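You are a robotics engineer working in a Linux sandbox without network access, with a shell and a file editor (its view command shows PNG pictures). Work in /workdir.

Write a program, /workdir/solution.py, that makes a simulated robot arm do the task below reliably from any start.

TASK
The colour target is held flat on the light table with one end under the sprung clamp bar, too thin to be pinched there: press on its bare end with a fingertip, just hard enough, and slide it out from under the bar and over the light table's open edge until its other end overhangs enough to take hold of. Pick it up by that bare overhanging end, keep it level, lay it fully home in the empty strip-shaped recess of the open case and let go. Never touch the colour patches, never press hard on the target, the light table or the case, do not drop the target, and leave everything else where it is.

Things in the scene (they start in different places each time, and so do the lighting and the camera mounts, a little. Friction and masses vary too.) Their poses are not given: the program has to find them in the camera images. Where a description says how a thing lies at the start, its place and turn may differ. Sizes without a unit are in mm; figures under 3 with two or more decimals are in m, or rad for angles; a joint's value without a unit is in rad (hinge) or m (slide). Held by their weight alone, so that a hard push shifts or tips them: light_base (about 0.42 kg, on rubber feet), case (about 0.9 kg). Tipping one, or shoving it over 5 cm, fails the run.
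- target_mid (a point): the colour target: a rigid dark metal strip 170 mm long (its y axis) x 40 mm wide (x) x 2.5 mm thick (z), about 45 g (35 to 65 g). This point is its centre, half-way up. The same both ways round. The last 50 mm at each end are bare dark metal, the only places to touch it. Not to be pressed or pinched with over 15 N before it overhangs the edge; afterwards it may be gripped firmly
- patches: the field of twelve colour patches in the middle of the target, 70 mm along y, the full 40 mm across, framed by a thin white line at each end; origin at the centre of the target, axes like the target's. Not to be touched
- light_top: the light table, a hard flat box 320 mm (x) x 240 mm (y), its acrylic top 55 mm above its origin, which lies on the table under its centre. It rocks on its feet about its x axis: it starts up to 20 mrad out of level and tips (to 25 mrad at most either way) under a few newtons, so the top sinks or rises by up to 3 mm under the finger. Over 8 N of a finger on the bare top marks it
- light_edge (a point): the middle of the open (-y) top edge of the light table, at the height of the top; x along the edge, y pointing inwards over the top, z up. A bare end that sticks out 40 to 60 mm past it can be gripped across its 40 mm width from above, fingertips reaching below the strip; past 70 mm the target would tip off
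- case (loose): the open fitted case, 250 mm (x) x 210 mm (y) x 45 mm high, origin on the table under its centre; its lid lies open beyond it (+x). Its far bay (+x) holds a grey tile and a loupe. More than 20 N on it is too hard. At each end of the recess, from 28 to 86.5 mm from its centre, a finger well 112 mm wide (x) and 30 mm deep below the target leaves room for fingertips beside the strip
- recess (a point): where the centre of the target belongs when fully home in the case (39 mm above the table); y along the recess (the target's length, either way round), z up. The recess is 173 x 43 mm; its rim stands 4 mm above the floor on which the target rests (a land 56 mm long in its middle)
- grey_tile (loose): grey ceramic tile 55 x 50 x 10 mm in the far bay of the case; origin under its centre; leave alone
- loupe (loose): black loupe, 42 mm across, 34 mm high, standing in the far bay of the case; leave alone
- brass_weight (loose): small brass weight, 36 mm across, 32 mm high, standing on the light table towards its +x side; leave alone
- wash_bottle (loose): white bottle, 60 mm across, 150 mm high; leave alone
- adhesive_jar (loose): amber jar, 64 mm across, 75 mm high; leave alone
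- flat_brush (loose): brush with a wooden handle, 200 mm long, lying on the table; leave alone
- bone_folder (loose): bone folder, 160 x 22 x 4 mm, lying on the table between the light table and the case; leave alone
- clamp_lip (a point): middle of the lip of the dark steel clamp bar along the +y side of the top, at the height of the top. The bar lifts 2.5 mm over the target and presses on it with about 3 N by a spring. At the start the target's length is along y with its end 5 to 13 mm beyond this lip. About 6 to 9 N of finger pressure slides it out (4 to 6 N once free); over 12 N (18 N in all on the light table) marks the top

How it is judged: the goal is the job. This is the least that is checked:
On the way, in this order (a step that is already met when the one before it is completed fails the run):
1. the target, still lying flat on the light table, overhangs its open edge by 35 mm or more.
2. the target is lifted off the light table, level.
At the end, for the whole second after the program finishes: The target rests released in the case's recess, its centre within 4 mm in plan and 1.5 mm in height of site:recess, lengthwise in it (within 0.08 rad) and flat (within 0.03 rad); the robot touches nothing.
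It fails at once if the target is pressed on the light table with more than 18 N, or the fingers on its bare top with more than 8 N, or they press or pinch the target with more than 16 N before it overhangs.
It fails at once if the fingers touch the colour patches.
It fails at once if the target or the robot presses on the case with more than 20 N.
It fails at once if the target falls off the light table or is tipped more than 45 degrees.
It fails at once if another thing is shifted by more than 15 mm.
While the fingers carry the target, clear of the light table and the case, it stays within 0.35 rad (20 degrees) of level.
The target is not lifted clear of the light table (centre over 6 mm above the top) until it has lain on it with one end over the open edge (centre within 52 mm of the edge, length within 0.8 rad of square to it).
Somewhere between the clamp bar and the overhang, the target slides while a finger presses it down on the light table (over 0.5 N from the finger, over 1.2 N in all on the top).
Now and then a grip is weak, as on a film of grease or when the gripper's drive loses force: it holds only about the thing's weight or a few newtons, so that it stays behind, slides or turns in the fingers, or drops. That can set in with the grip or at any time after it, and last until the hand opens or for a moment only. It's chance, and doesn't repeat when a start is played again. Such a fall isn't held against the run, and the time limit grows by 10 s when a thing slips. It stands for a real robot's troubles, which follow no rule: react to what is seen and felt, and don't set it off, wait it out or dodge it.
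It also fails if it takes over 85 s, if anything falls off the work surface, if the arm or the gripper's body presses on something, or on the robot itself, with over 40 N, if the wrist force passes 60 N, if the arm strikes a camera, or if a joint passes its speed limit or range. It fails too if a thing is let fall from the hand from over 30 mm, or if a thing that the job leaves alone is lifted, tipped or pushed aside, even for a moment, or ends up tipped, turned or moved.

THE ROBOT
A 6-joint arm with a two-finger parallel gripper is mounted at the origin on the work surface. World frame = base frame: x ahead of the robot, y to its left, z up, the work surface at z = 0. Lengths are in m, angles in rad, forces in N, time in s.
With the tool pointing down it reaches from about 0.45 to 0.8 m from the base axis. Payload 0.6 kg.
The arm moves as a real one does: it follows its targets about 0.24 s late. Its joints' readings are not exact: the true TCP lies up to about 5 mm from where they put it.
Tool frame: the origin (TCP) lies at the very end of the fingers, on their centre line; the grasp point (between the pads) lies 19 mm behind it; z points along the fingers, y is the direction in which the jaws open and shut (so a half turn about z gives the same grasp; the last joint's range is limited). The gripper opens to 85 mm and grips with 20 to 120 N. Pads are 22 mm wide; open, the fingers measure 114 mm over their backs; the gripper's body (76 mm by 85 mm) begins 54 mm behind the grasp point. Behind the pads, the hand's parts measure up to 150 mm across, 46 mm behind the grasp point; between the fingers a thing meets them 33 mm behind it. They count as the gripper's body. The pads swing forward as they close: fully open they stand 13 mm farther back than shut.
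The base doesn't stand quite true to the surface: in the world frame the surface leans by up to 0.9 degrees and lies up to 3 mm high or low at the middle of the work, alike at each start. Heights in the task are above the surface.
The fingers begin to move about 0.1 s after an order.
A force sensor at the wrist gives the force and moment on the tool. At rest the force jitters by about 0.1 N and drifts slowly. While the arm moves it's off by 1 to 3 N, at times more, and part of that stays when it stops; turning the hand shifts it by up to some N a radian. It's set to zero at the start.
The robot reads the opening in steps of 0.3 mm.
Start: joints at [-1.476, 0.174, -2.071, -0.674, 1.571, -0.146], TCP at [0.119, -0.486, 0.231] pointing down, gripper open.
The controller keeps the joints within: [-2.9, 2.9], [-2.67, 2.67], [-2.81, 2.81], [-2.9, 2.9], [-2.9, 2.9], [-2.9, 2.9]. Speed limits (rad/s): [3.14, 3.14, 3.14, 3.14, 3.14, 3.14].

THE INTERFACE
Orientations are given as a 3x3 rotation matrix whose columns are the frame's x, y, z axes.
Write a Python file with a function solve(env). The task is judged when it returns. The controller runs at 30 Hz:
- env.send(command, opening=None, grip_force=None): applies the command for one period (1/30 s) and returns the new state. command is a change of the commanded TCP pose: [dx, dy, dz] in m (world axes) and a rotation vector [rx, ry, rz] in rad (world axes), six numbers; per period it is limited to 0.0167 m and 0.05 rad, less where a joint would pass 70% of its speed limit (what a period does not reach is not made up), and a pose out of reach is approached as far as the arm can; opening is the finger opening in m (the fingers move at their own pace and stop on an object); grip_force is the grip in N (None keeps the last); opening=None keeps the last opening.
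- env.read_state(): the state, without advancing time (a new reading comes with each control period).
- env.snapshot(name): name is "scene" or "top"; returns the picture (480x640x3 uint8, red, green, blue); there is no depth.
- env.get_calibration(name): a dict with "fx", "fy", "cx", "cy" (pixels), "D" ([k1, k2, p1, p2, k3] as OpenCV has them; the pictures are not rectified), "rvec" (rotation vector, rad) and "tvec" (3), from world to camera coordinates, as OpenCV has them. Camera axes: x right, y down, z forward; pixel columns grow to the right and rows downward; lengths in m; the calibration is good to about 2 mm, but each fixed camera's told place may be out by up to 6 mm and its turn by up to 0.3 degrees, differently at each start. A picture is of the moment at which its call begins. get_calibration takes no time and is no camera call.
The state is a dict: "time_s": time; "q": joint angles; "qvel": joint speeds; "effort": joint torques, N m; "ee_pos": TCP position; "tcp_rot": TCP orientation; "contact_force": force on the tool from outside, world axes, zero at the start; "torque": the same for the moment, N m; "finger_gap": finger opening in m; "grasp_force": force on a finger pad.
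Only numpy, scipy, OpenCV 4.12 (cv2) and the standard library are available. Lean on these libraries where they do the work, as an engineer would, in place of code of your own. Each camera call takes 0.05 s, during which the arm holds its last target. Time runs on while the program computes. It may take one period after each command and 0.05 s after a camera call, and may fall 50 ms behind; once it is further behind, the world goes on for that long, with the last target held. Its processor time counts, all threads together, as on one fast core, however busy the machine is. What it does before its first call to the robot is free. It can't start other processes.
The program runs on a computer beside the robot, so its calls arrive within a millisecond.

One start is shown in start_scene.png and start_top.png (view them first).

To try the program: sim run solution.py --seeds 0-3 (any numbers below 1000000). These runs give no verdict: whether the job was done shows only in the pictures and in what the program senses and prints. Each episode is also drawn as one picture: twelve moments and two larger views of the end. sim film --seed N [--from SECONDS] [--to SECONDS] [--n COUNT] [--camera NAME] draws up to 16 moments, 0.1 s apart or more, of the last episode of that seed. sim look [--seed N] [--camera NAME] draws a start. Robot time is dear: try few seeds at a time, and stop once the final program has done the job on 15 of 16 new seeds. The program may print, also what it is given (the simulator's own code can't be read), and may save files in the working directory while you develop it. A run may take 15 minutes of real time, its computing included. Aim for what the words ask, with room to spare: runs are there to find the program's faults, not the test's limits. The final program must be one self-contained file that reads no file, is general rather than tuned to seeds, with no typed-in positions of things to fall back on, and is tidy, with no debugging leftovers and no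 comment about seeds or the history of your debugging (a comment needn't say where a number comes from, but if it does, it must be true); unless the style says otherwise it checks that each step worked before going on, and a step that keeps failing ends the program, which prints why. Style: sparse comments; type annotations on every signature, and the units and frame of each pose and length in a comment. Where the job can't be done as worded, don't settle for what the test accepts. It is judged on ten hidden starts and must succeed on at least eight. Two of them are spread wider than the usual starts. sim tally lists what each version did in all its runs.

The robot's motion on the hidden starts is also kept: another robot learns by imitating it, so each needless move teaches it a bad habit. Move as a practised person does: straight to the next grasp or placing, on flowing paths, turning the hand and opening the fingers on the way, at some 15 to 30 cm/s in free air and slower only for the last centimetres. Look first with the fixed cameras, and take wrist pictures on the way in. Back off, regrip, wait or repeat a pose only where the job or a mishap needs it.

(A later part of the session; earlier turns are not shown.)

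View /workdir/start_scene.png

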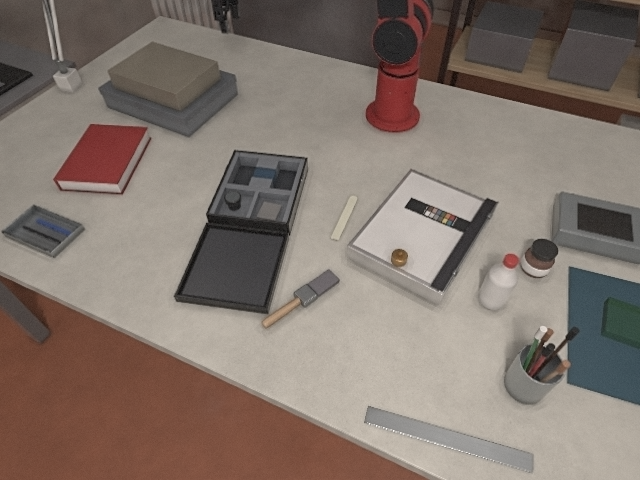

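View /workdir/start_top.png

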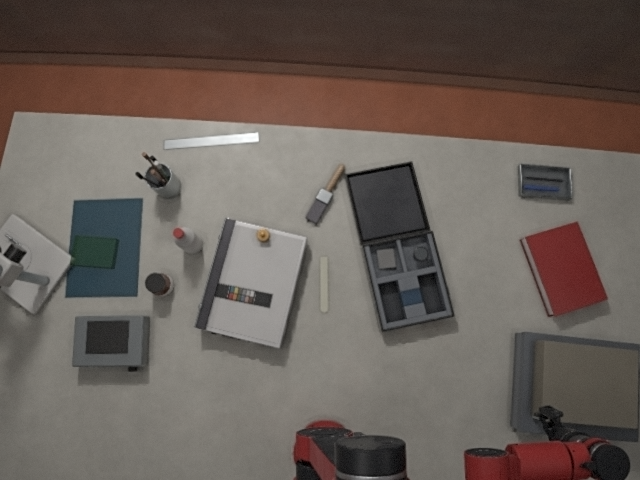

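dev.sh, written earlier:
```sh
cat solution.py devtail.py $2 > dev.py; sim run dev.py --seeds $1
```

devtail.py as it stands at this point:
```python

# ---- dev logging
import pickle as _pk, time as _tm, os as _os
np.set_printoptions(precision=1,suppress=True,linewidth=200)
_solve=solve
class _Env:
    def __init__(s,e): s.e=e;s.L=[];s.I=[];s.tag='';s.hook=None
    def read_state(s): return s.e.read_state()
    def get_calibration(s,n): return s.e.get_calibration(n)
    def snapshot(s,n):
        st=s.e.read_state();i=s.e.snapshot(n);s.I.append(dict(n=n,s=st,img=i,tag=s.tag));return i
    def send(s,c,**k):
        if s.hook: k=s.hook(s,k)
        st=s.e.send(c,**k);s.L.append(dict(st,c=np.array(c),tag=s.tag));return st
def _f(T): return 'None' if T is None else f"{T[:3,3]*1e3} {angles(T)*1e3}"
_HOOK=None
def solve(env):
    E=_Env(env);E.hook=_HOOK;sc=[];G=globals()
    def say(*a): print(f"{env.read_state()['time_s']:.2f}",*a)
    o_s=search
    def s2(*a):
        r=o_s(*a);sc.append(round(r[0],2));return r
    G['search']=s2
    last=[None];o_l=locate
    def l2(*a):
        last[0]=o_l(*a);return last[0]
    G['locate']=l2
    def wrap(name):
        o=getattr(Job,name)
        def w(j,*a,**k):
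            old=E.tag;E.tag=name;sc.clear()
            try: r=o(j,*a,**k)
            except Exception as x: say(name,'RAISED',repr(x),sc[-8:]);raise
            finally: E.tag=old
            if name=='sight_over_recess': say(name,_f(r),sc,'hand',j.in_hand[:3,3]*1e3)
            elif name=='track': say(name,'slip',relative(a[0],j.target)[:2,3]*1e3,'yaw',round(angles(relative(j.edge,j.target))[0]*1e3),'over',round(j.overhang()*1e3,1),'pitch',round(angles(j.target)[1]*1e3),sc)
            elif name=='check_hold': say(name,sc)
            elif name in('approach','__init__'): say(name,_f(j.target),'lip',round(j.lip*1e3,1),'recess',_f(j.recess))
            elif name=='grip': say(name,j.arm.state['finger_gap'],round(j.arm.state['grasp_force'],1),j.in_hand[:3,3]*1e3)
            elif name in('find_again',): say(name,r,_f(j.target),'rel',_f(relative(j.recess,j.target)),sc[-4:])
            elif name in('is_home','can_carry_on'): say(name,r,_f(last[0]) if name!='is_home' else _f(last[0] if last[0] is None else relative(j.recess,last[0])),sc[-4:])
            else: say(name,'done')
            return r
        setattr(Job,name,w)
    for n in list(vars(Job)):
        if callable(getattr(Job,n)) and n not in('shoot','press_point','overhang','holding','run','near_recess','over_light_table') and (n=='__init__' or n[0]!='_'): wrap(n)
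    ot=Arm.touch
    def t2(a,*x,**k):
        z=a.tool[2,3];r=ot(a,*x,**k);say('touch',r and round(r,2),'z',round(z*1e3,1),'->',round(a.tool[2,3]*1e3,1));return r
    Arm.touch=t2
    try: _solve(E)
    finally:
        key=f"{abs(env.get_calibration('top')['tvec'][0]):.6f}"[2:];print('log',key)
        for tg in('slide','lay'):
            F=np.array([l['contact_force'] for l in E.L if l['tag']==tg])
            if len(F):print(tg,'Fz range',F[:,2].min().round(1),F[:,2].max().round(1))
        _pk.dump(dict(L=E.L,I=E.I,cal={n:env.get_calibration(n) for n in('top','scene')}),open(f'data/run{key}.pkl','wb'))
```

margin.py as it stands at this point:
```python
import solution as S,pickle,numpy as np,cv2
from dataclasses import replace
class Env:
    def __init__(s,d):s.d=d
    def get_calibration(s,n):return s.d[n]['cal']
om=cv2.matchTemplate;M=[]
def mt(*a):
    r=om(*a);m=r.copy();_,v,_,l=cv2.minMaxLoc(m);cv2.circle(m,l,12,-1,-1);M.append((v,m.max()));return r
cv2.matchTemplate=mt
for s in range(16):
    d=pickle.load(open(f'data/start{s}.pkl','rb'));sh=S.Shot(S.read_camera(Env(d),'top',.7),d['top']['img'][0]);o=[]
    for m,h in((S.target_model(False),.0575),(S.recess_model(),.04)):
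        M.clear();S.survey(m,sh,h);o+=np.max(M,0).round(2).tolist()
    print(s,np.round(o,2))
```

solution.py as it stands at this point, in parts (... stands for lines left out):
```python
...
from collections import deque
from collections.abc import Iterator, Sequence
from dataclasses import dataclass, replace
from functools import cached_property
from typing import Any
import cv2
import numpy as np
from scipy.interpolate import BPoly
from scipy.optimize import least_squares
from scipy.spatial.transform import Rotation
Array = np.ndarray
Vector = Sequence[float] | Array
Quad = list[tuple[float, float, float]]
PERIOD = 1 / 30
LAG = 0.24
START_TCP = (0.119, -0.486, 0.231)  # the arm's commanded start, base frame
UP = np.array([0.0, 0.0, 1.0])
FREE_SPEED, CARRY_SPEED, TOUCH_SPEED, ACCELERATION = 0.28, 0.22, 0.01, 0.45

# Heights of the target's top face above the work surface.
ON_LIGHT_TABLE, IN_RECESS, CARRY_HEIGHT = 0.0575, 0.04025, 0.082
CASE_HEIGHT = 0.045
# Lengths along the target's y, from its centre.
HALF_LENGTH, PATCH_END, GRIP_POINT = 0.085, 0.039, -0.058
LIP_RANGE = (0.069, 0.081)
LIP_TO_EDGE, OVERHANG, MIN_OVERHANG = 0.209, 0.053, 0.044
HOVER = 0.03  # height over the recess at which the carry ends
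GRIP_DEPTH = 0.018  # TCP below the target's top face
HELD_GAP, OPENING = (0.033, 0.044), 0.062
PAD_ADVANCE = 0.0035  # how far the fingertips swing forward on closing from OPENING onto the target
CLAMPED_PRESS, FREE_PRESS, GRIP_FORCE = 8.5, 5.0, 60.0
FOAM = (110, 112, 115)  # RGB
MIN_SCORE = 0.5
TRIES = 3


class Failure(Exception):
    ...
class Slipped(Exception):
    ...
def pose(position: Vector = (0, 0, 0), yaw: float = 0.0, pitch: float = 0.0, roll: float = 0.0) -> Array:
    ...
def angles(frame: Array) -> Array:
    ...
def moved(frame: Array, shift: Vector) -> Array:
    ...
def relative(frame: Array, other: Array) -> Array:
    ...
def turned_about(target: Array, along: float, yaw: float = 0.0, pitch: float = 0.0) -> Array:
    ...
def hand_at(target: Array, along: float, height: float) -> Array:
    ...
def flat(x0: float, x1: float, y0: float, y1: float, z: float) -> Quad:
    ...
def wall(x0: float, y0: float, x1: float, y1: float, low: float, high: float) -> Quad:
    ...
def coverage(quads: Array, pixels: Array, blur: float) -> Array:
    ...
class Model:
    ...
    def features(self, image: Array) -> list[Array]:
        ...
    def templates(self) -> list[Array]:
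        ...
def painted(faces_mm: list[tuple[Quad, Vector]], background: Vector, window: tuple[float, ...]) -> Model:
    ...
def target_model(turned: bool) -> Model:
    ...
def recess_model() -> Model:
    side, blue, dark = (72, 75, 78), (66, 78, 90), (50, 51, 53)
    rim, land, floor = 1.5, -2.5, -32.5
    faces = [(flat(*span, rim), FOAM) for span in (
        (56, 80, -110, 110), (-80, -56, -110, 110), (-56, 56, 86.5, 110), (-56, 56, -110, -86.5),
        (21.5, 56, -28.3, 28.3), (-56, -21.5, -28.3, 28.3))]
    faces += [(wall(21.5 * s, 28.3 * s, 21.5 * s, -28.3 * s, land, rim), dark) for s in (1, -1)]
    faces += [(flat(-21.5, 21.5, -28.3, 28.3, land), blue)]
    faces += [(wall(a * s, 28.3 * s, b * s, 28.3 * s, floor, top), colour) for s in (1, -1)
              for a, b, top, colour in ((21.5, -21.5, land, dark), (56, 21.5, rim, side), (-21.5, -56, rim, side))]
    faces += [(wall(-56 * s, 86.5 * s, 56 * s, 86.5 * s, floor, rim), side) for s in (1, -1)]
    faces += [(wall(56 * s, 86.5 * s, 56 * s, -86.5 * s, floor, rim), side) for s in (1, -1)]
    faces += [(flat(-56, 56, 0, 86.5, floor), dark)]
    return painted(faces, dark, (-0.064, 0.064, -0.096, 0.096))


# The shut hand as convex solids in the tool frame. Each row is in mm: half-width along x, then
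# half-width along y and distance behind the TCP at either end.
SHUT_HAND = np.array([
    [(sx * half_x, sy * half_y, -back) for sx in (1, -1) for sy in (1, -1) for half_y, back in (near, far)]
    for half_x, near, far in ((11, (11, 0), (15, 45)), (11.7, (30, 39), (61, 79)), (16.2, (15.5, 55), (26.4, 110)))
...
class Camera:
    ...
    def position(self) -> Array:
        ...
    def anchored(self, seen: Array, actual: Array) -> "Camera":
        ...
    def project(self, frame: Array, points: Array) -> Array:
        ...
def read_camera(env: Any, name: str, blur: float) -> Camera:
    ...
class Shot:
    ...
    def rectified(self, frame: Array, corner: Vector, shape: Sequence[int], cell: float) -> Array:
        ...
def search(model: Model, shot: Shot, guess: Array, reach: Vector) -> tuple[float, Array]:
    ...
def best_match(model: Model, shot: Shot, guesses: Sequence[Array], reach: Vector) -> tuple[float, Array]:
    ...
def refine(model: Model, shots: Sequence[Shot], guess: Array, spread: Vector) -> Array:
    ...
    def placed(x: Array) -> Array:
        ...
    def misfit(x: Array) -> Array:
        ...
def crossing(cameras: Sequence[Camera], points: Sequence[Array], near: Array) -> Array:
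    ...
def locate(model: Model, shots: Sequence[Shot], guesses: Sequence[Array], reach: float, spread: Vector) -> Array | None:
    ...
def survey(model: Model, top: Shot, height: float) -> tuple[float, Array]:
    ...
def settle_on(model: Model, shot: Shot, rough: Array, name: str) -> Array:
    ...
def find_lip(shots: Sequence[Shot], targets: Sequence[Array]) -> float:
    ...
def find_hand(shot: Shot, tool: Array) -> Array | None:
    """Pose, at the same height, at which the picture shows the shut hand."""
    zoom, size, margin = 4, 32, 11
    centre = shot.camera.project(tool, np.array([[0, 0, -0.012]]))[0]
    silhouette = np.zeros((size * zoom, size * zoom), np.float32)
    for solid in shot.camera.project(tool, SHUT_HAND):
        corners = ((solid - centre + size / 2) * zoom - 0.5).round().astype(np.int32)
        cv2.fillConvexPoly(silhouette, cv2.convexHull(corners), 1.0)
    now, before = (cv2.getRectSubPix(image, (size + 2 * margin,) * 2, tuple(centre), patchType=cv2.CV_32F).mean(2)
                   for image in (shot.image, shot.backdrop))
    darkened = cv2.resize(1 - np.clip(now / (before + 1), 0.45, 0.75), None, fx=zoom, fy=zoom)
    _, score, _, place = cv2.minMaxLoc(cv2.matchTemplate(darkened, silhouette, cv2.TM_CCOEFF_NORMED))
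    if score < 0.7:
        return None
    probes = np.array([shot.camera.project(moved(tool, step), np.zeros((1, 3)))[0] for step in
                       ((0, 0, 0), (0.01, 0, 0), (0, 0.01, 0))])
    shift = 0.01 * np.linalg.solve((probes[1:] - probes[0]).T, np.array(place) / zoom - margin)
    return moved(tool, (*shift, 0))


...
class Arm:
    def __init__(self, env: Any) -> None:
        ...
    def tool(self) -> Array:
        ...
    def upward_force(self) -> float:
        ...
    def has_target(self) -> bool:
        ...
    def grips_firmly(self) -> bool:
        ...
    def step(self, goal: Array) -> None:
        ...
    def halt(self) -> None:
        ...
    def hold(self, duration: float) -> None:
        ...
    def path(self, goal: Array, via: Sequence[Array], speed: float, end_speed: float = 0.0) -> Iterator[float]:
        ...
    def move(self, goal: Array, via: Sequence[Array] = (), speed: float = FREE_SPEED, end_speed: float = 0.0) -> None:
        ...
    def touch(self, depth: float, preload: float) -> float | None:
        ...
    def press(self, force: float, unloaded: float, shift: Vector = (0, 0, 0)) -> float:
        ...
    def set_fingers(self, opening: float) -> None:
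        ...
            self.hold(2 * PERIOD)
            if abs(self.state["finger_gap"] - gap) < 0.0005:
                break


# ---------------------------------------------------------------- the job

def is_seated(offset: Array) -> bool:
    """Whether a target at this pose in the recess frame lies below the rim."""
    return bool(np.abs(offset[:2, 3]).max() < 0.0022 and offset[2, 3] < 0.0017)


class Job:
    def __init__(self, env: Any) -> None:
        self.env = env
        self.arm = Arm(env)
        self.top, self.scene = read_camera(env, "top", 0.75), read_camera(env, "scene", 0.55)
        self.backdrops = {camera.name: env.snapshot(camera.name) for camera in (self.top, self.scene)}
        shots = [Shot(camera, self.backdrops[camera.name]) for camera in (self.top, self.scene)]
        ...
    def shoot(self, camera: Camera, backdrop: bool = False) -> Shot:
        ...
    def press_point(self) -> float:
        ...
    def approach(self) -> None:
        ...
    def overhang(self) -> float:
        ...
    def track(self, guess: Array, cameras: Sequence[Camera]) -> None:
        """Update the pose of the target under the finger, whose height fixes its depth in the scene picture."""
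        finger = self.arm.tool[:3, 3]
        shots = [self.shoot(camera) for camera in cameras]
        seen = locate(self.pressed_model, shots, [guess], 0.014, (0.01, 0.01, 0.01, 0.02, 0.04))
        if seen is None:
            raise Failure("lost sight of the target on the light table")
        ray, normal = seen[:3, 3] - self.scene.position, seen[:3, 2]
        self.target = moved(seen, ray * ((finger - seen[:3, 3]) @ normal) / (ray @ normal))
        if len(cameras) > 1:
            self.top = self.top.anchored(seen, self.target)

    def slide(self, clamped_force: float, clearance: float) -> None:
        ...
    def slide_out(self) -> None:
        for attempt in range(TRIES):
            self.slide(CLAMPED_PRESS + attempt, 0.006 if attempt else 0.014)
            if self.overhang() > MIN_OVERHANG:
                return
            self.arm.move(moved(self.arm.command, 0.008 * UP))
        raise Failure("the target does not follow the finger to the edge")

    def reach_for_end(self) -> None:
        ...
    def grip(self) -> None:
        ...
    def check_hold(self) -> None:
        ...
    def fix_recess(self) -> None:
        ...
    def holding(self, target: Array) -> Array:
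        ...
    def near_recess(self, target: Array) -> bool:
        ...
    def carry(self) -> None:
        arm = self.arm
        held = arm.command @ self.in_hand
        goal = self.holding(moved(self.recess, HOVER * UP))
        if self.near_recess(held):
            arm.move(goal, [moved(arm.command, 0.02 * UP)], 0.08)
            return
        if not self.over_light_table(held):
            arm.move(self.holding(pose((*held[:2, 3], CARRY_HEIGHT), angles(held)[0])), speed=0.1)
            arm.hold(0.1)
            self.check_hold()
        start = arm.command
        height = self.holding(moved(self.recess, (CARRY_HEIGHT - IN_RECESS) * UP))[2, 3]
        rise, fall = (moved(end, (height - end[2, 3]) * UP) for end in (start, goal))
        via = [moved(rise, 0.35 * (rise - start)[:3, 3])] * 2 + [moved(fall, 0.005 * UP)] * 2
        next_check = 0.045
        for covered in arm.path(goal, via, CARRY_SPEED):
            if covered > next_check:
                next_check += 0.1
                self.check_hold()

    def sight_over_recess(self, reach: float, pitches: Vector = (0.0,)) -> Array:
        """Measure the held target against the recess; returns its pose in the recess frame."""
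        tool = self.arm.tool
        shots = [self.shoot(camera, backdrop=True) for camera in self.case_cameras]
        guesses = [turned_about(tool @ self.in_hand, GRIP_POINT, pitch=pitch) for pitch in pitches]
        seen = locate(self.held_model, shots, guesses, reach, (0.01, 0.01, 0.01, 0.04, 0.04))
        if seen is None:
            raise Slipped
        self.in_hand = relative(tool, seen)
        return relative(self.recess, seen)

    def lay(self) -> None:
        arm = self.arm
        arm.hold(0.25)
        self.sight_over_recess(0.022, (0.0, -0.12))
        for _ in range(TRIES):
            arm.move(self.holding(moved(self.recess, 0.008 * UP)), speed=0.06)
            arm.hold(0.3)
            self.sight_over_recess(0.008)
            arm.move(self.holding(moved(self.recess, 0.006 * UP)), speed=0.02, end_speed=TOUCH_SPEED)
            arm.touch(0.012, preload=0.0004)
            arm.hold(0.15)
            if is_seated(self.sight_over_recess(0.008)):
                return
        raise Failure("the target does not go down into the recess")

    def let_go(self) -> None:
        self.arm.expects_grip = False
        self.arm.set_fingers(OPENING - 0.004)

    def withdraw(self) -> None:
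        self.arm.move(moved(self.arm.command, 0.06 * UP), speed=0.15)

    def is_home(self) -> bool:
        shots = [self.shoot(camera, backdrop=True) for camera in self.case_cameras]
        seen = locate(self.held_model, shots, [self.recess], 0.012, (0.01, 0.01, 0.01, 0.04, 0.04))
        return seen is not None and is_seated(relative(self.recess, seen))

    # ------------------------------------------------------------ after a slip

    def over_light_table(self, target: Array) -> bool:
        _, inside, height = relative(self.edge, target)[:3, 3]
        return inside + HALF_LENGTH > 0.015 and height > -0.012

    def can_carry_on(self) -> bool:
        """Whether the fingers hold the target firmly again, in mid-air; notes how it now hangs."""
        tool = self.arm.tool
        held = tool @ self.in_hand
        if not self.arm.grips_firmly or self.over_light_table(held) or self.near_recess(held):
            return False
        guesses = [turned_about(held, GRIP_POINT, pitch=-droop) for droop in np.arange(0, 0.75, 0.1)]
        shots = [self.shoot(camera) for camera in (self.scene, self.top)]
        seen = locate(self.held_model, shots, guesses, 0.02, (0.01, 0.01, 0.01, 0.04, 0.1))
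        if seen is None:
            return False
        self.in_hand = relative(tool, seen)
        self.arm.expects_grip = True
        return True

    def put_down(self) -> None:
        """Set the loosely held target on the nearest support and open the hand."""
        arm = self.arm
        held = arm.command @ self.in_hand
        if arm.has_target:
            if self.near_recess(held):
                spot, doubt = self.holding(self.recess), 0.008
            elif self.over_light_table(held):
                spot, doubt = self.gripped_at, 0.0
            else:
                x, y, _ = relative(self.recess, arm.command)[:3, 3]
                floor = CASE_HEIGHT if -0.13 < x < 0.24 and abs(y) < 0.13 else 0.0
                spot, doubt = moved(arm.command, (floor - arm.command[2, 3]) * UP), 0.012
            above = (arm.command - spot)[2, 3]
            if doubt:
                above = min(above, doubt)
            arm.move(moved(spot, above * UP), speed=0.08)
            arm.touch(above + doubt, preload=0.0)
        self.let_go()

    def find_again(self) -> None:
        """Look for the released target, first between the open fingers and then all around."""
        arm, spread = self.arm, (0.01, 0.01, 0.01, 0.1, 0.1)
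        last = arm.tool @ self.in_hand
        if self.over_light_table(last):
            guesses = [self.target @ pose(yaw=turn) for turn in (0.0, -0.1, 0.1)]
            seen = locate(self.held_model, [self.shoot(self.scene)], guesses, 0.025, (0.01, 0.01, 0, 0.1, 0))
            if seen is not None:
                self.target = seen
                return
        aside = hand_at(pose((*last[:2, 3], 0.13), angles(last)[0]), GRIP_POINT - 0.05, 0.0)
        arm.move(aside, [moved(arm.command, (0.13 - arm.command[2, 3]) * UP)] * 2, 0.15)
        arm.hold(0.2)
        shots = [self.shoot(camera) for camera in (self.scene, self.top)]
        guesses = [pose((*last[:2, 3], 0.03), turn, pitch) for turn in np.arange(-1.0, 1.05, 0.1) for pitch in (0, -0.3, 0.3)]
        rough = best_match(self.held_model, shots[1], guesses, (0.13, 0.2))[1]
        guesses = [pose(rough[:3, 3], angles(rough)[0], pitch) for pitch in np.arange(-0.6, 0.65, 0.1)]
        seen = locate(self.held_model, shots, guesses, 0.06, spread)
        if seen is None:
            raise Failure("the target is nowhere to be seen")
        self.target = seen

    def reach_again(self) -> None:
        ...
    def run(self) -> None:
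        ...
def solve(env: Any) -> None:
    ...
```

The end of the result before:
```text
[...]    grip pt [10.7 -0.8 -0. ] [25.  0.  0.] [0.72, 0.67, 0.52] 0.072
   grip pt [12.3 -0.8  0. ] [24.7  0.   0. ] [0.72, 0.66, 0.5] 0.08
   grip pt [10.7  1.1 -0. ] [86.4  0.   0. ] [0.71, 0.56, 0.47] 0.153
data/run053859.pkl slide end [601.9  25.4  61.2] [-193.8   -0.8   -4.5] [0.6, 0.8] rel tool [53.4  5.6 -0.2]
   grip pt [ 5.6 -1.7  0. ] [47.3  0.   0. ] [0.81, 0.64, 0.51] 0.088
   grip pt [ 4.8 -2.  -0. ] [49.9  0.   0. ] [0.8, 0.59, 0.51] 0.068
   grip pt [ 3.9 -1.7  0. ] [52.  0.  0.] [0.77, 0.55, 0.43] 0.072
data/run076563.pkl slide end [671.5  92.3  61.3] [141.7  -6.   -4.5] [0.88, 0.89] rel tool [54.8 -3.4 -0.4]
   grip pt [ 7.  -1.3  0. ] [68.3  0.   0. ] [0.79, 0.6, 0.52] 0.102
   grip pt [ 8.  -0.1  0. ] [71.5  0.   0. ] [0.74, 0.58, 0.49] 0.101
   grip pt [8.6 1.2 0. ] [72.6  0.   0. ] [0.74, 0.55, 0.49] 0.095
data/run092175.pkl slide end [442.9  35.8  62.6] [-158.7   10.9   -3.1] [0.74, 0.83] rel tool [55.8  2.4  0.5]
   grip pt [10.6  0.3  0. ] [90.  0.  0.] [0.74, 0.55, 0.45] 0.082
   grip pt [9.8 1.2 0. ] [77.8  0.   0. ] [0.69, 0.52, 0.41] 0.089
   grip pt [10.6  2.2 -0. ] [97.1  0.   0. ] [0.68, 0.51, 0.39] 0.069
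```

```bash
cd /workdir; python3 - <<'E'
s=open('solution.py').read()
def rep(a,b):
    global s
    assert s.count(a)==1,(a,s.count(a));s=s.replace(a,b)
rep("((11, (11, 0), (15, 45)), (11.7, (30, 39), (61, 79)), (16.2, (15.5, 55), (26.4, 110)))","((11, (11, 8), (15, 53)), (11.7, (30, 47), (61, 87)), (16.2, (15.5, 63), (26.4, 118)))")
rep("[[0, 0, -0.012]]","[[0, 0, -0.02]]")
a=s.index("    def can_carry_on");b=s.index("    def find_again")
s=s[:a]+'''    def can_carry_on(self) -> bool:
        """Whether the fingers hold the target firmly again, in mid-air; notes how it now hangs."""
        tool = self.arm.tool
        held = tool @ self.in_hand
        if not self.arm.grips_firmly or self.near_recess(held):
            return False
        guesses = [turned_about(held, GRIP_POINT, pitch=-droop) for droop in np.arange(0, 0.75, 0.1)]
        shots = [self.shoot(camera) for camera in (self.scene, self.top)]
        seen = locate(self.held_model, shots, guesses, 0.016, (0.01, 0.01, 0.005, 0.04, 0.1))
        if seen is None or angles(seen)[1] < (-0.06 if self.over_light_table(held) else -0.65):
            return False
        self.in_hand = relative(tool, seen)
        self.arm.expects_grip = True
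        return True

    def put_down(self) -> None:
        """Set the loosely held target on the nearest support and open the hand."""
        arm = self.arm
        held = arm.command @ self.in_hand
        if arm.has_target:
            # `spot` is the TCP pose at which the descent should end, give or take `margin`.
            if self.near_recess(held):
                spot, margin, depth = self.holding(self.recess), 0.008, 0.006
            elif self.over_light_table(held):
                spot, margin, depth = self.gripped_at, 0.03, 0.0
            else:
                x, y, _ = relative(self.recess, arm.command)[:3, 3]
                floor = CASE_HEIGHT if -0.14 < x < 0.25 and abs(y) < 0.15 else 0.0
                level = self.recess[2, 3] - IN_RECESS + floor
                spot = pose((*arm.command[:2, 3], level), angles(held)[0] - np.pi / 2, np.pi)
                margin, depth = 0.015, floor + 0.015
            margin = min(margin, (arm.command - spot)[2, 3])
            arm.move(moved(spot, margin * UP), speed=0.1)
            arm.touch(margin + depth, preload=0.0)
        self.let_go()

'''+s[b:]
rep("for turn in (0.0, -0.1, 0.1)]","for turn in np.arange(-0.16, 0.17, 0.08)]")
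open('solution.py','w').write(s)
t=open('devtail.py').read()
t=t.replace("say(name,sc)","say(name,angles(relative(j.arm.tool@j.in_hand,last[0]))[1].round(2),sc)")
t=t.replace("elif name in('approach','__init__')","elif name in('fix_recess',)").replace("else: say(name,'done')","elif name not in('slide','let_go','withdraw','__init__'): say(name,'done')")
open('devtail.py','w').write(t)
E
bash dev.sh 2,6,11,4 | grep -v drawn
```

```text
seed 2: ran (18.61 s, 0.12 s of it while the program computed)
  peaks (forces smoothed over 0.04 s; joint_speed as a share of its limit): {'wrist_N': 9.81, 'joint_speed': 0.23}
  printed:
    3.58 approach done
    5.31 touch -0.19 z 84.3 -> 63.1
    5.83 track slip [6.3 3.4] yaw 4 over -51.9 pitch -34 [0.86]
    6.38 track slip [0.4 0.2] yaw 2 over -45.6 pitch -33 [0.87]
    6.69 track slip [0.4 0.3] yaw 3 over -39.4 pitch -36 [0.86]
    7.64 track slip [0.3 0.9] yaw 11 over -8.4 pitch -35 [0.85]
    9.11 track slip [-1.4  0.5] yaw 4 over 52.5 pitch 12 [0.8, 0.84]
    9.11 slide_out done
    9.11 fix_recess [433.5  35.8  63.1] [-143.5   12.2   -0. ] lip 75.5 recess [ 442.  -362.6   45.7] [107.   0.   0.]
    10.57 reach_for_end done
    10.97 grip 0.037504 59.8 [-57.4   0.2 -11.8]
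    11.46 check_hold -0.02 [0.84, 0.7, 0.42]
    11.97 check_hold -0.01 [0.82, 0.63, 0.33]
    12.49 check_hold -0.01 [0.79, 0.62, 0.29]
    12.97 check_hold 0.01 [0.78, 0.64, 0.32]
    13.61 carry done
    13.97 sight_over_recess [-3.9  1.9 31.3] [-14.2 -11.9   1.3] [0.79, 0.68, 0.73] hand [-56.6   4.3 -12.5]
    14.91 sight_over_recess [-0.3  0.9  9.3] [-8.2  9.5 -0. ] [0.8, 0.73] hand [-57.3   4.2 -12.6]
    15.94 touch 0.07 z 41.1 -> 32.7
    16.18 sight_over_recess [0.  0.3 1.6] [ 1.5 23.6 -1.3] [0.8, 0.69] hand [-57.6   4.3 -14.8]
    16.18 lay done
    17.31 is_home True [0.1 0.1 0.4] [ 3.2 -1.3  0. ] [0.75, 0.78]
    The target is home.
    log 092175
    slide Fz range -0.5 10.2
    lay Fz range -1.9 4.8
seed 6: ran (19.02 s, 0.3 s of it while the program computed)
  peaks (forces smoothed over 0.04 s; joint_speed as a share of its limit): {'wrist_N': 10.4, 'joint_speed': 0.19}
  printed:
    3.73 approach done
    5.69 touch 0.04 z 86.6 -> 60.9
    6.01 track slip [5.  1.5] yaw 24 over -52.7 pitch -31 [0.87]
    6.62 track slip [0.7 0.2] yaw 33 over -48.1 pitch -35 [0.87]
    6.94 track slip [1.1 0.2] yaw 38 over -42.5 pitch -34 [0.88]
    7.92 track slip [1.7 0.3] yaw 33 over -10.8 pitch -30 [0.87]
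    9.43 track slip [2.8 0.2] yaw 22 over 50.8 pitch -10 [0.8, 0.86]
    9.43 slide_out done
    9.43 fix_recess [543.  17.  64.] [ 98.9 -10.1  -0. ] lip 72.8 recess [ 501.3 -391.8   36.2] [222.8   0.    0. ]
    10.89 reach_for_end done
    11.29 grip 0.037504 59.6 [-57.   -0.6 -13.1]
    11.78 check_hold 0.02 [0.81, 0.66, 0.43]
    12.29 check_hold 0.03 [0.72, 0.54, 0.34]
    12.81 check_hold 0.03 [0.71, 0.56, 0.38]
    13.29 check_hold -0.01 [0.78, 0.61, 0.51]
    13.93 carry done
    14.29 sight_over_recess [-0.7 -5.9 22.2] [ -0.6 -17.6   0.5] [0.77, 0.69, 0.73] hand [-49.    0.8  -4.5]
    15.14 sight_over_recess [0.  0.1 9.8] [  7.  -16.   -0.1] [0.78, 0.77] hand [-49.5   0.5  -5.2]
    16.27 touch -0.14 z 38.6 -> 29.4
    16.51 sight_over_recess [ 0.6 -0.5  1.3] [32.9 41.  -1.3] [0.76, 0.79] hand [-49.4   0.2  -6.8]
    16.51 lay done
    17.64 is_home True [ 0.2 -0.2  0.6] [33.7  0.2 -0. ] [0.78, 0.83]
    The target is home.
    log 027384
    slide Fz range -1.2 10.8
    lay Fz range -1.5 3.7
seed 11: ran (21.83 s, 0.32 s of it while the program computed)
  peaks (forces smoothed over 0.04 s; joint_speed as a share of its limit): {'wrist_N': 9.01, 'joint_speed': 0.21}
  printed:
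    4.24 approach done
    6.34 touch 0.46 z 86.2 -> 60.6
    6.56 track slip [3.9 2. ] yaw -7 over -48.3 pitch -14 [0.83]
    7.17 track slip [0.2 0.5] yaw -17 over -43.7 pitch 4 [0.82]
    7.49 track slip [-0.3  0.4] yaw -17 over -37.4 pitch 12 [0.82]
    8.34 track slip [0.1 0.7] yaw -12 over -6.7 pitch 12 [0.81]
    9.82 track slip [0.8 0.8] yaw 24 over 50.2 pitch 12 [0.74, 0.85]
    9.82 slide_out done
    9.82 fix_recess [472.6 197.5  62.2] [-145.7   11.7    0.4] lip 77.7 recess [ 388.7 -184.3   41.1] [14.3  0.   0. ]
    11.28 reach_for_end done
    11.68 grip 0.037504 59.8 [-57.6   0.6 -11.5]
    12.17 check_hold -0.0 [0.82, 0.68, 0.44]
    12.68 check_hold -0.01 [0.7, 0.58, 0.36]
    13.20 check_hold -0.01 [0.68, 0.6, 0.38]
    13.68 check_hold -0.0 [0.68, 0.61, 0.51]
    14.28 carry done
    14.65 sight_over_recess [-0.3 -4.1 28.8] [ -8.  -21.3   0.2] [0.73, 0.64, 0.69] hand [-52.2   1.4  -8.9]
    15.52 sight_over_recess [-0.4  0.3  9.6] [ 3.8 -7.8  0.3] [0.69, 0.76] hand [-52.5   1.3  -9.5]
    16.45 touch -0.18 z 39.4 -> 31.6
    16.73 sight_over_recess [ 0.1 -0.5  1.9] [ 7.2 44.5 -2.1] [0.68, 0.83] hand [-52.1   1.6 -10.4]
    17.40 sight_over_recess [-0.2  0.6  5.9] [ -4.6 -41.4   0.5] [0.7, 0.68] hand [-52.5   1.4  -8.7]
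    18.40 touch -0.43 z 39.5 -> 31.7
    18.63 sight_over_recess [ 0.  -0.4  1.9] [-2.3 40.6 -1.8] [0.7, 0.82] hand [-52.1   1.6 -10.4]
    19.30 sight_over_recess [-0.2  0.7  6.2] [ -0.3 -43.5   0.6] [0.69, 0.69] hand [-52.5   1.4  -9. ]
    20.23 touch -0.53 z 39.3 -> 31.6
    20.47 sight_over_recess [-0.  -0.4  1.9] [ 3.5 48.  -1.5] [0.69, 0.83] hand [-52.1   1.6 -10. ]
    20.47 lay RAISED Failure('the target does not go down into the recess') [0.69, 0.83]
    Stopped: the target does not go down into the recess.
    log 033664
    slide Fz range -2.4 9.3
    lay Fz range -1.4 5.4
seed 4: ran (20.5 s, 0.27 s of it while the program computed)
  peaks (forces smoothed over 0.04 s; joint_speed as a share of its limit): {'wrist_N': 10.03, 'joint_speed': 0.2}
  printed:
    4.53 approach done
    6.83 touch 1.52 z 84.6 -> 59.2
    7.15 track slip [2.1 1.8] yaw -18 over -48.8 pitch -3 [0.82]
    7.77 track slip [0.9 0.4] yaw -20 over -44.0 pitch -6 [0.83]
    8.05 track slip [-0.   0.1] yaw -24 over -37.9 pitch 6 [0.82]
    8.97 track slip [-1.1 -0.6] yaw -42 over -5.0 pitch 35 [0.77]
    10.42 track slip [2.2 1.5] yaw 12 over 50.2 pitch -11 [0.73, 0.86]
    10.42 slide_out done
    10.42 fix_recess [589.7 185.5  61.6] [-151.9  -11.2    0.1] lip 77.0 recess [ 550.  -313.    49.7] [256.6   0.    0. ]
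    11.88 reach_for_end done
    12.28 grip 0.037504 59.7 [-57.3  -0.2 -12.4]
    12.77 check_hold -0.03 [0.78, 0.68, 0.45]
    13.28 check_hold 0.0 [0.73, 0.58, 0.35]
    13.80 check_hold 0.01 [0.72, 0.53, 0.27]
    14.28 check_hold 0.01 [0.72, 0.48, 0.19]
    14.80 check_hold -0.03 [0.77, 0.54, 0.2]
    15.43 carry done
    15.80 sight_over_recess [-3.9  2.1 35.6] [-0.8  1.6  0.6] [0.77, 0.66, 0.64] hand [-57.3   4.5 -17. ]
    16.77 sight_over_recess [-0.2  0.9  9.7] [-4.  10.3 -0.1] [0.81, 0.6] hand [-57.9   4.4 -17.4]
    17.83 touch -0.21 z 41.5 -> 32.9
    18.07 sight_over_recess [-0.1 -0.2  0.7] [ 5.8 35.6 -1.4] [0.79, 0.56] hand [-57.8   4.7 -18.6]
    18.07 lay done
    19.20 is_home True [-0.5  0.1  0.2] [ 5.7 -1.8  0. ] [0.81, 0.71]
    The target is home.
    log 017455
    slide Fz range -1.5 10.3
    lay Fz range -1.0 4.4
4 run
```

```bash
cd /workdir; python3 - <<'E'
s=open('solution.py').read()
def rep(a,b):
    global s
    assert s.count(a)==1,(a,s.count(a));s=s.replace(a,b)
a=s.index("def is_seated");b=s.index("class Job:");s=s[:a]+s[b:]
rep("8.5, 5.0, 60.0","7.5, 5.0, 60.0")
a=s.index("    def sight_over_recess");b=s.index("    def let_go")
s=s[:a]+'''    def sight_over_recess(self, reach: float, pitches: Vector = (0.0,)) -> Array:
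        """Measure the held target against the recess; returns its pose in the recess frame."""
        tool = self.arm.tool
        # Each camera is carried along with whatever the hand has moved since the first picture.
        shots = [self.shoot(camera.anchored(self.arm.tool, tool), backdrop=True) for camera in self.case_cameras]
        guesses = [turned_about(tool @ self.in_hand, GRIP_POINT, pitch=pitch) for pitch in pitches]
        seen = locate(self.held_model, shots, guesses, reach, (0.01, 0.01, 0.01, 0.04, 0.04))
        if seen is None:
            raise Slipped
        self.in_hand = relative(tool, seen)
        return relative(self.recess, seen)

    def lay(self) -> None:
        arm = self.arm
        self.sight_over_recess(0.016, (0.0, -0.12))
        for sideways in (0.0, 0.0012, -0.0012):
            aim = self.recess @ pose((sideways, 0, 0))
            arm.move(self.holding(moved(aim, 0.008 * UP)), speed=0.07)
            arm.hold(0.25)
            self.sight_over_recess(0.008)
            unloaded = self.in_hand
            arm.move(self.holding(moved(aim, 0.006 * UP)), speed=0.02, end_speed=TOUCH_SPEED)
            arm.touch(0.011, preload=0.0)
            arm.hold(0.1)
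            # The soft pads let the target tip about the land's near end, so its height counts there.
            landed = self.sight_over_recess(0.008) @ [0, -LAND_END, 0, 1]
            self.in_hand = unloaded
            if landed[2] < 0.002:
                return
        raise Failure("the target does not go down into the recess")

'''+s[b:]
rep('''        return seen is not None and is_seated(relative(self.recess, seen))''','''        if seen is None:
            return False
        offset = relative(self.recess, seen)
        return bool(np.hypot(*offset[:2, 3]) < 0.003 and offset[2, 3] < 0.0015 and abs(angles(offset)[1]) < 0.022)''')
rep("HALF_LENGTH, PATCH_END, GRIP_POINT = 0.085, 0.039,","HALF_LENGTH, PATCH_END, LAND_END, GRIP_POINT = 0.085, 0.039, 0.028,")
rep("arm.path(goal, via, CARRY_SPEED):\n            if covered > next_check:","arm.path(goal, via, CARRY_SPEED, 0.04):\n            if covered > next_check and np.linalg.norm((goal - arm.command)[:3, 3]) > 0.04:")
rep("self.slide(CLAMPED_PRESS + attempt,","self.slide(CLAMPED_PRESS + 1.25 * attempt,")
open('solution.py','w').write(s)
E
cat > hook.py <<'E'
import json as _js
_ST={}
def _HOOK(E,k):
    if 'plan' not in _ST:
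        seed=[s for s in range(16) if abs(_pk.load(open(f'data/start{s}.pkl','rb'))['top']['cal']['tvec'][0]-E.get_calibration('top')['tvec'][0])<1e-7][0]
        _ST['plan']=_js.load(open('plan.json'))[str(seed)];print('PLAN',_ST['plan'])
    tag,delay,gap,dur,spoof=_ST['plan'];t=E.read_state()['time_s'];E.spoof=False
    if E.tag==tag: _ST.setdefault('t0',t+delay)
    if 't0' in _ST and t>=_ST['t0'] and not _ST.get('over'):
        if t>_ST['t0']+dur or k['opening']>.05: _ST['over']=True
        else: k=dict(k,opening=gap);E.spoof=spoof
    return k
E
sed -i 's/        st=s.e.send(c,\*\*k);s.L/        st=s.e.send(c,**k)\n        if getattr(s,"spoof",0): st=dict(st,grasp_force=59.)\n        s.L/' devtail.py
echo '{"3":["carry",1.4,0.05,0.3,0],"5":["carry",1.1,0.0399,99,0],"7":["carry",0.1,0.0399,99,1],"8":["carry",1.3,0.0399,0.25,0]}' > plan.json
bash dev.sh 3,5,7,8 hook.py | grep -v 'track slip'
```

```text
seed 3: ran (26.62 s, 0.36 s of it while the program computed)
  peaks (forces smoothed over 0.04 s; joint_speed as a share of its limit): {'wrist_N': 55.43, 'joint_speed': 0.2}
  printed:
    PLAN ['carry', 1.4, 0.05, 0.3, 0]
    4.38 approach done
    6.35 touch -0.3 z 86.0 -> 61.4
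    9.82 slide_out done
    9.82 fix_recess [439.3 205.8  63.2] [12.3  2.3  0.2] lip 76.2 recess [ 536.5 -346.6   35.2] [89.2  0.   0. ]
    11.28 reach_for_end done
    11.68 grip 0.037504 59.6 [-57.5   0.6 -11.3]
    12.17 check_hold 0.04 [0.8, 0.61, 0.41]
    12.68 check_hold 0.04 [0.8, 0.6, 0.42]
    13.20 check_hold 0.05 [0.8, 0.61, 0.45]
    13.23 carry RAISED Slipped() [0.8, 0.61, 0.45]
    13.67 can_carry_on False [537.2  44.2  81.4] [38.8 46.8  1.2] []
    14.20 put_down done
    15.53 find_again None [548.    7.1   3.8] [98.4 18.4 -0. ] rel [ 43.  351.3 -31.4] [ 9.2 18.4  0. ] [0.41, 0.42, 0.44, 0.79]
    18.13 touch -0.33 z 25.0 -> 0.3
    18.43 reach_again done
    18.83 grip 0.037504 58.0 [-57.9   0.4  -1.3]
    19.98 check_hold -0.01 [0.81, 0.7, 0.55]
    20.47 check_hold -0.01 [0.82, 0.71, 0.55]
    20.98 check_hold -0.02 [0.81, 0.7, 0.54]
    21.50 check_hold -0.02 [0.82, 0.67, 0.51]
    22.20 carry done
    22.30 sight_over_recess [ 9.2  8.7 29. ] [ -9.3 -33.5  -0.2] [0.84, 0.74, 0.63] hand [-51.1  -2.4   8.9]
    22.97 sight_over_recess [ 0.5 -0.4 10.1] [-7.6 -0.5 -0.7] [0.84, 0.77] hand [-51.   -2.5   8.3]
    23.93 touch -1.06 z 52.1 -> 43.7
    24.13 sight_over_recess [-0.4 -0.2  1.6] [ 4.4 33.4 -1.1] [0.82, 0.74] hand [-50.8  -2.1   6.9]
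    24.13 lay done
    25.27 is_home True [-0.4 -0.1  0.6] [  7.3 -11.3   0. ] [0.82, 0.81]
    The target is home.
    log 018498
    slide Fz range -2.0 8.3
    lay Fz range -1.7 2.3
seed 5: ran (28.99 s, 0.36 s of it while the program computed)
  peaks (forces smoothed over 0.04 s; joint_speed as a share of its limit): {'wrist_N': 19.39, 'joint_speed': 0.17}
  printed:
    PLAN ['carry', 1.1, 0.0399, 99, 0]
    4.22 approach done
    6.36 touch -0.02 z 85.6 -> 59.6
    10.22 slide_out done
    10.22 fix_recess [633.9 106.1  61.8] [171.7   1.8  -0.1] lip 70.0 recess [ 506.8 -275.8   39.9] [28.7  0.   0. ]
    11.69 reach_for_end done
    12.09 grip 0.037504 59.6 [-56.3  -0.8 -13.6]
    12.57 check_hold 0.03 [0.81, 0.69, 0.51]
    13.09 check_hold 0.03 [0.83, 0.67, 0.45]
    13.32 carry RAISED Slipped() [0.83, 0.67, 0.45]
    13.76 can_carry_on False [627.8  17.2  84.5] [137.8  28.8  -0.7] []
    15.96 touch -0.36 z 25.6 -> 3.6
    16.29 put_down done
    18.11 find_again None [621.1 -36.1   2.9] [108.4  10.5   0. ] rel [121.1 236.3 -37.1] [79.6 10.5 -0. ] [0.39, 0.41, 0.43, 0.77]
    20.77 touch -0.12 z 26.9 -> -0.4
    21.07 reach_again done
    21.48 grip 0.036625000000000005 59.9 [-58.    0.4  -0.8]
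    22.62 check_hold -0.01 [0.83, 0.71, 0.57]
    23.11 check_hold -0.01 [0.84, 0.71, 0.56]
    23.62 check_hold -0.01 [0.79, 0.67, 0.55]
    24.36 carry done
    24.51 sight_over_recess [13.7 12.3 35.8] [ -5.  -34.4  -1.9] [0.81, 0.75, 0.77] hand [-56.   -1.2   5.1]
    25.21 sight_over_recess [-0.3  0.3  9.3] [-1.1 -8.1  0.4] [0.8, 0.83] hand [-55.9  -1.1   5.1]
    26.31 touch 0.01 z 52.4 -> 43.1
    26.51 sight_over_recess [ 0.2 -0.1  2.3] [ 0.8 44.4 -1.8] [0.78, 0.81] hand [-56.   -0.9   1.8]
    26.51 lay done
    27.64 is_home True [0.2 0.1 0.4] [ -2.7 -17.6   0. ] [0.83, 0.84]
    The target is home.
    log 096546
    slide Fz range -1.6 8.5
    lay Fz range -1.7 3.4
seed 7: ran (27.52 s, 0.42 s of it while the program computed)
  peaks (forces smoothed over 0.04 s; joint_speed as a share of its limit): {'wrist_N': 8.78, 'joint_speed': 0.2}
  printed:
    PLAN ['carry', 0.1, 0.0399, 99, 1]
    4.89 approach done
    7.06 touch 0.78 z 84.2 -> 60.0
    10.72 slide_out done
    10.72 fix_recess [513.2 257.8  60.5] [-102.7   18.6   -0. ] lip 71.8 recess [ 484.3 -383.2   41.2] [179.7   0.    0. ]
    12.19 reach_for_end done
    12.59 grip 0.037504 59.5 [-57.5   0.2 -12.1]
    13.07 check_hold -0.02 [0.83, 0.76, 0.52]
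    13.59 check_hold RAISED Slipped() [0.67, 0.84, 0.73]
    13.59 carry RAISED Slipped() [0.67, 0.84, 0.73]
    14.12 can_carry_on False [555.4 166.7  76. ] [ -22.8 -190.7    4.9] [0.49, 0.37, 0.37, 0.37]
    18.23 touch None z 73.3 -> 46.1
    18.56 put_down done
    18.61 find_again None [514.6 254.8  61.5] [-77.4   0.    0. ] rel [143.9 622.3  20.4] [-257.    0.    0.] [0.71, 0.83, 0.78, 0.63]
    18.98 reach_again done
    19.38 grip 0.037504 59.8 [-56.5  -0.6 -17.4]
    19.86 check_hold 0.03 [0.86, 0.69, 0.47]
    20.38 check_hold 0.03 [0.88, 0.69, 0.49]
    20.89 check_hold 0.03 [0.84, 0.67, 0.49]
    21.38 check_hold 0.03 [0.86, 0.64, 0.5]
    21.89 check_hold 0.02 [0.81, 0.62, 0.49]
    22.41 check_hold 0.03 [0.81, 0.57, 0.48]
    23.18 carry done
    23.27 sight_over_recess [12.7 13.  30.1] [-17.4   3.8   1.6] [0.81, 0.65, 0.62] hand [-54.2  -0.7  -9.2]
    23.91 sight_over_recess [0.4 0.7 9.6] [-5.9  6.1 -0.3] [0.82, 0.65] hand [-54.4  -0.7  -9.2]
    24.84 touch -0.29 z 40.9 -> 33.1
    25.04 sight_over_recess [-0.2 -0.1  1.8] [ 7.4 24.3 -0.9] [0.81, 0.63] hand [-54.3  -0.5 -10.7]
    25.04 lay done
    26.18 is_home True [-0.2  0.1  1. ] [ 8.8 -8.  -0. ] [0.84, 0.77]
    The target is home.
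    log 009367
    slide Fz range -1.9 9.0
    lay Fz range -1.8 4.0
seed 8: ran (24.17 s, 0.4 s of it while the program computed)
  peaks (forces smoothed over 0.04 s; joint_speed as a share of its limit): {'wrist_N': 9.18, 'joint_speed': 0.18}
  printed:
    PLAN ['carry', 1.3, 0.0399, 0.25, 0]
    4.26 approach done
    6.06 touch 0.02 z 85.9 -> 62.8
    10.16 slide_out done
    10.16 fix_recess [540.9 112.6  63.1] [115.  -11.4   0.1] lip 74.2 recess [ 476.  -267.8   50.1] [55.9  0.   0. ]
    11.62 reach_for_end done
    12.03 grip 0.037504 59.8 [-57.   -0.5 -12.7]
    12.19 carry RAISED Slipped() []
    12.53 can_carry_on False [536.8 111.2  58.4] [115.  -11.4   0.1] []
    12.62 touch None z 46.1 -> 45.8
    12.96 put_down done
    13.01 find_again None [539.5 111.2  62.4] [93.2  0.   0. ] rel [ 84.7 374.9  12.4] [37.3  0.   0. ] [0.74, 0.78, 0.67, 0.51]
    13.38 reach_again done
    13.78 grip 0.037504 59.9 [-57.1  -0.1 -18.5]
    14.26 check_hold -0.01 [0.78, 0.7, 0.47]
    14.78 check_hold -0.03 [0.75, 0.66, 0.36]
    15.29 check_hold -0.02 [0.74, 0.64, 0.32]
    15.78 check_hold RAISED Slipped() [0.67, 0.61, 0.28]
    15.78 carry RAISED Slipped() [0.67, 0.61, 0.28]
    16.31 can_carry_on True [ 513.3 -177.1   99.6] [ 50.7 -52.7  -0.1] [0.31, 0.3, 0.25, 0.73]
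    16.86 check_hold -0.0 [0.63, 0.54, 0.36]
    17.34 check_hold 0.01 [0.61, 0.51, 0.34]
    17.84 carry done
    17.94 sight_over_recess [ 4.6 13.1 39.2] [19.4 22.  -0.2] [0.68, 0.56, 0.8] hand [-60.3   4.2 -19.3]
    18.68 sight_over_recess [-1.1 -0.7  9.3] [-10.    4.4  -0.2] [0.68, 0.83] hand [-59.6   4.9 -19.1]
    19.68 touch -0.15 z 37.7 -> 30.1
    19.88 sight_over_recess [0.1 0.1 2.6] [-2.2 20.2 -2.1] [0.73, 0.82] hand [-59.9   5.2 -21.4]
    20.51 sight_over_recess [0.1 1.  7.3] [-2.7 -8.4  1.7] [0.71, 0.82] hand [-59.7   5.  -19.4]
    21.48 touch -0.44 z 37.2 -> 29.8
    21.73 sight_over_recess [ 1.4 -0.3  1.7] [13.7 67.1 -1.7] [0.73, 0.81] hand [-59.5   5.1 -20.3]
    21.73 lay done
    22.87 is_home True [ 1.2 -0.  -0.5] [-6.8 13.5  0. ] [0.65, 0.79]
    The target is home.
    log 078498
    slide Fz range -1.1 10.1
    lay Fz range -1.6 4.4
seed 3 drawn, picture: /workdir/pics/film_37_3.png
seed 5 drawn, picture: /workdir/pics/film_37_5.png
seed 7 drawn, picture: /workdir/pics/film_37_7.png
seed 8 drawn, picture: /workdir/pics/film_37_8.png
4 run
```

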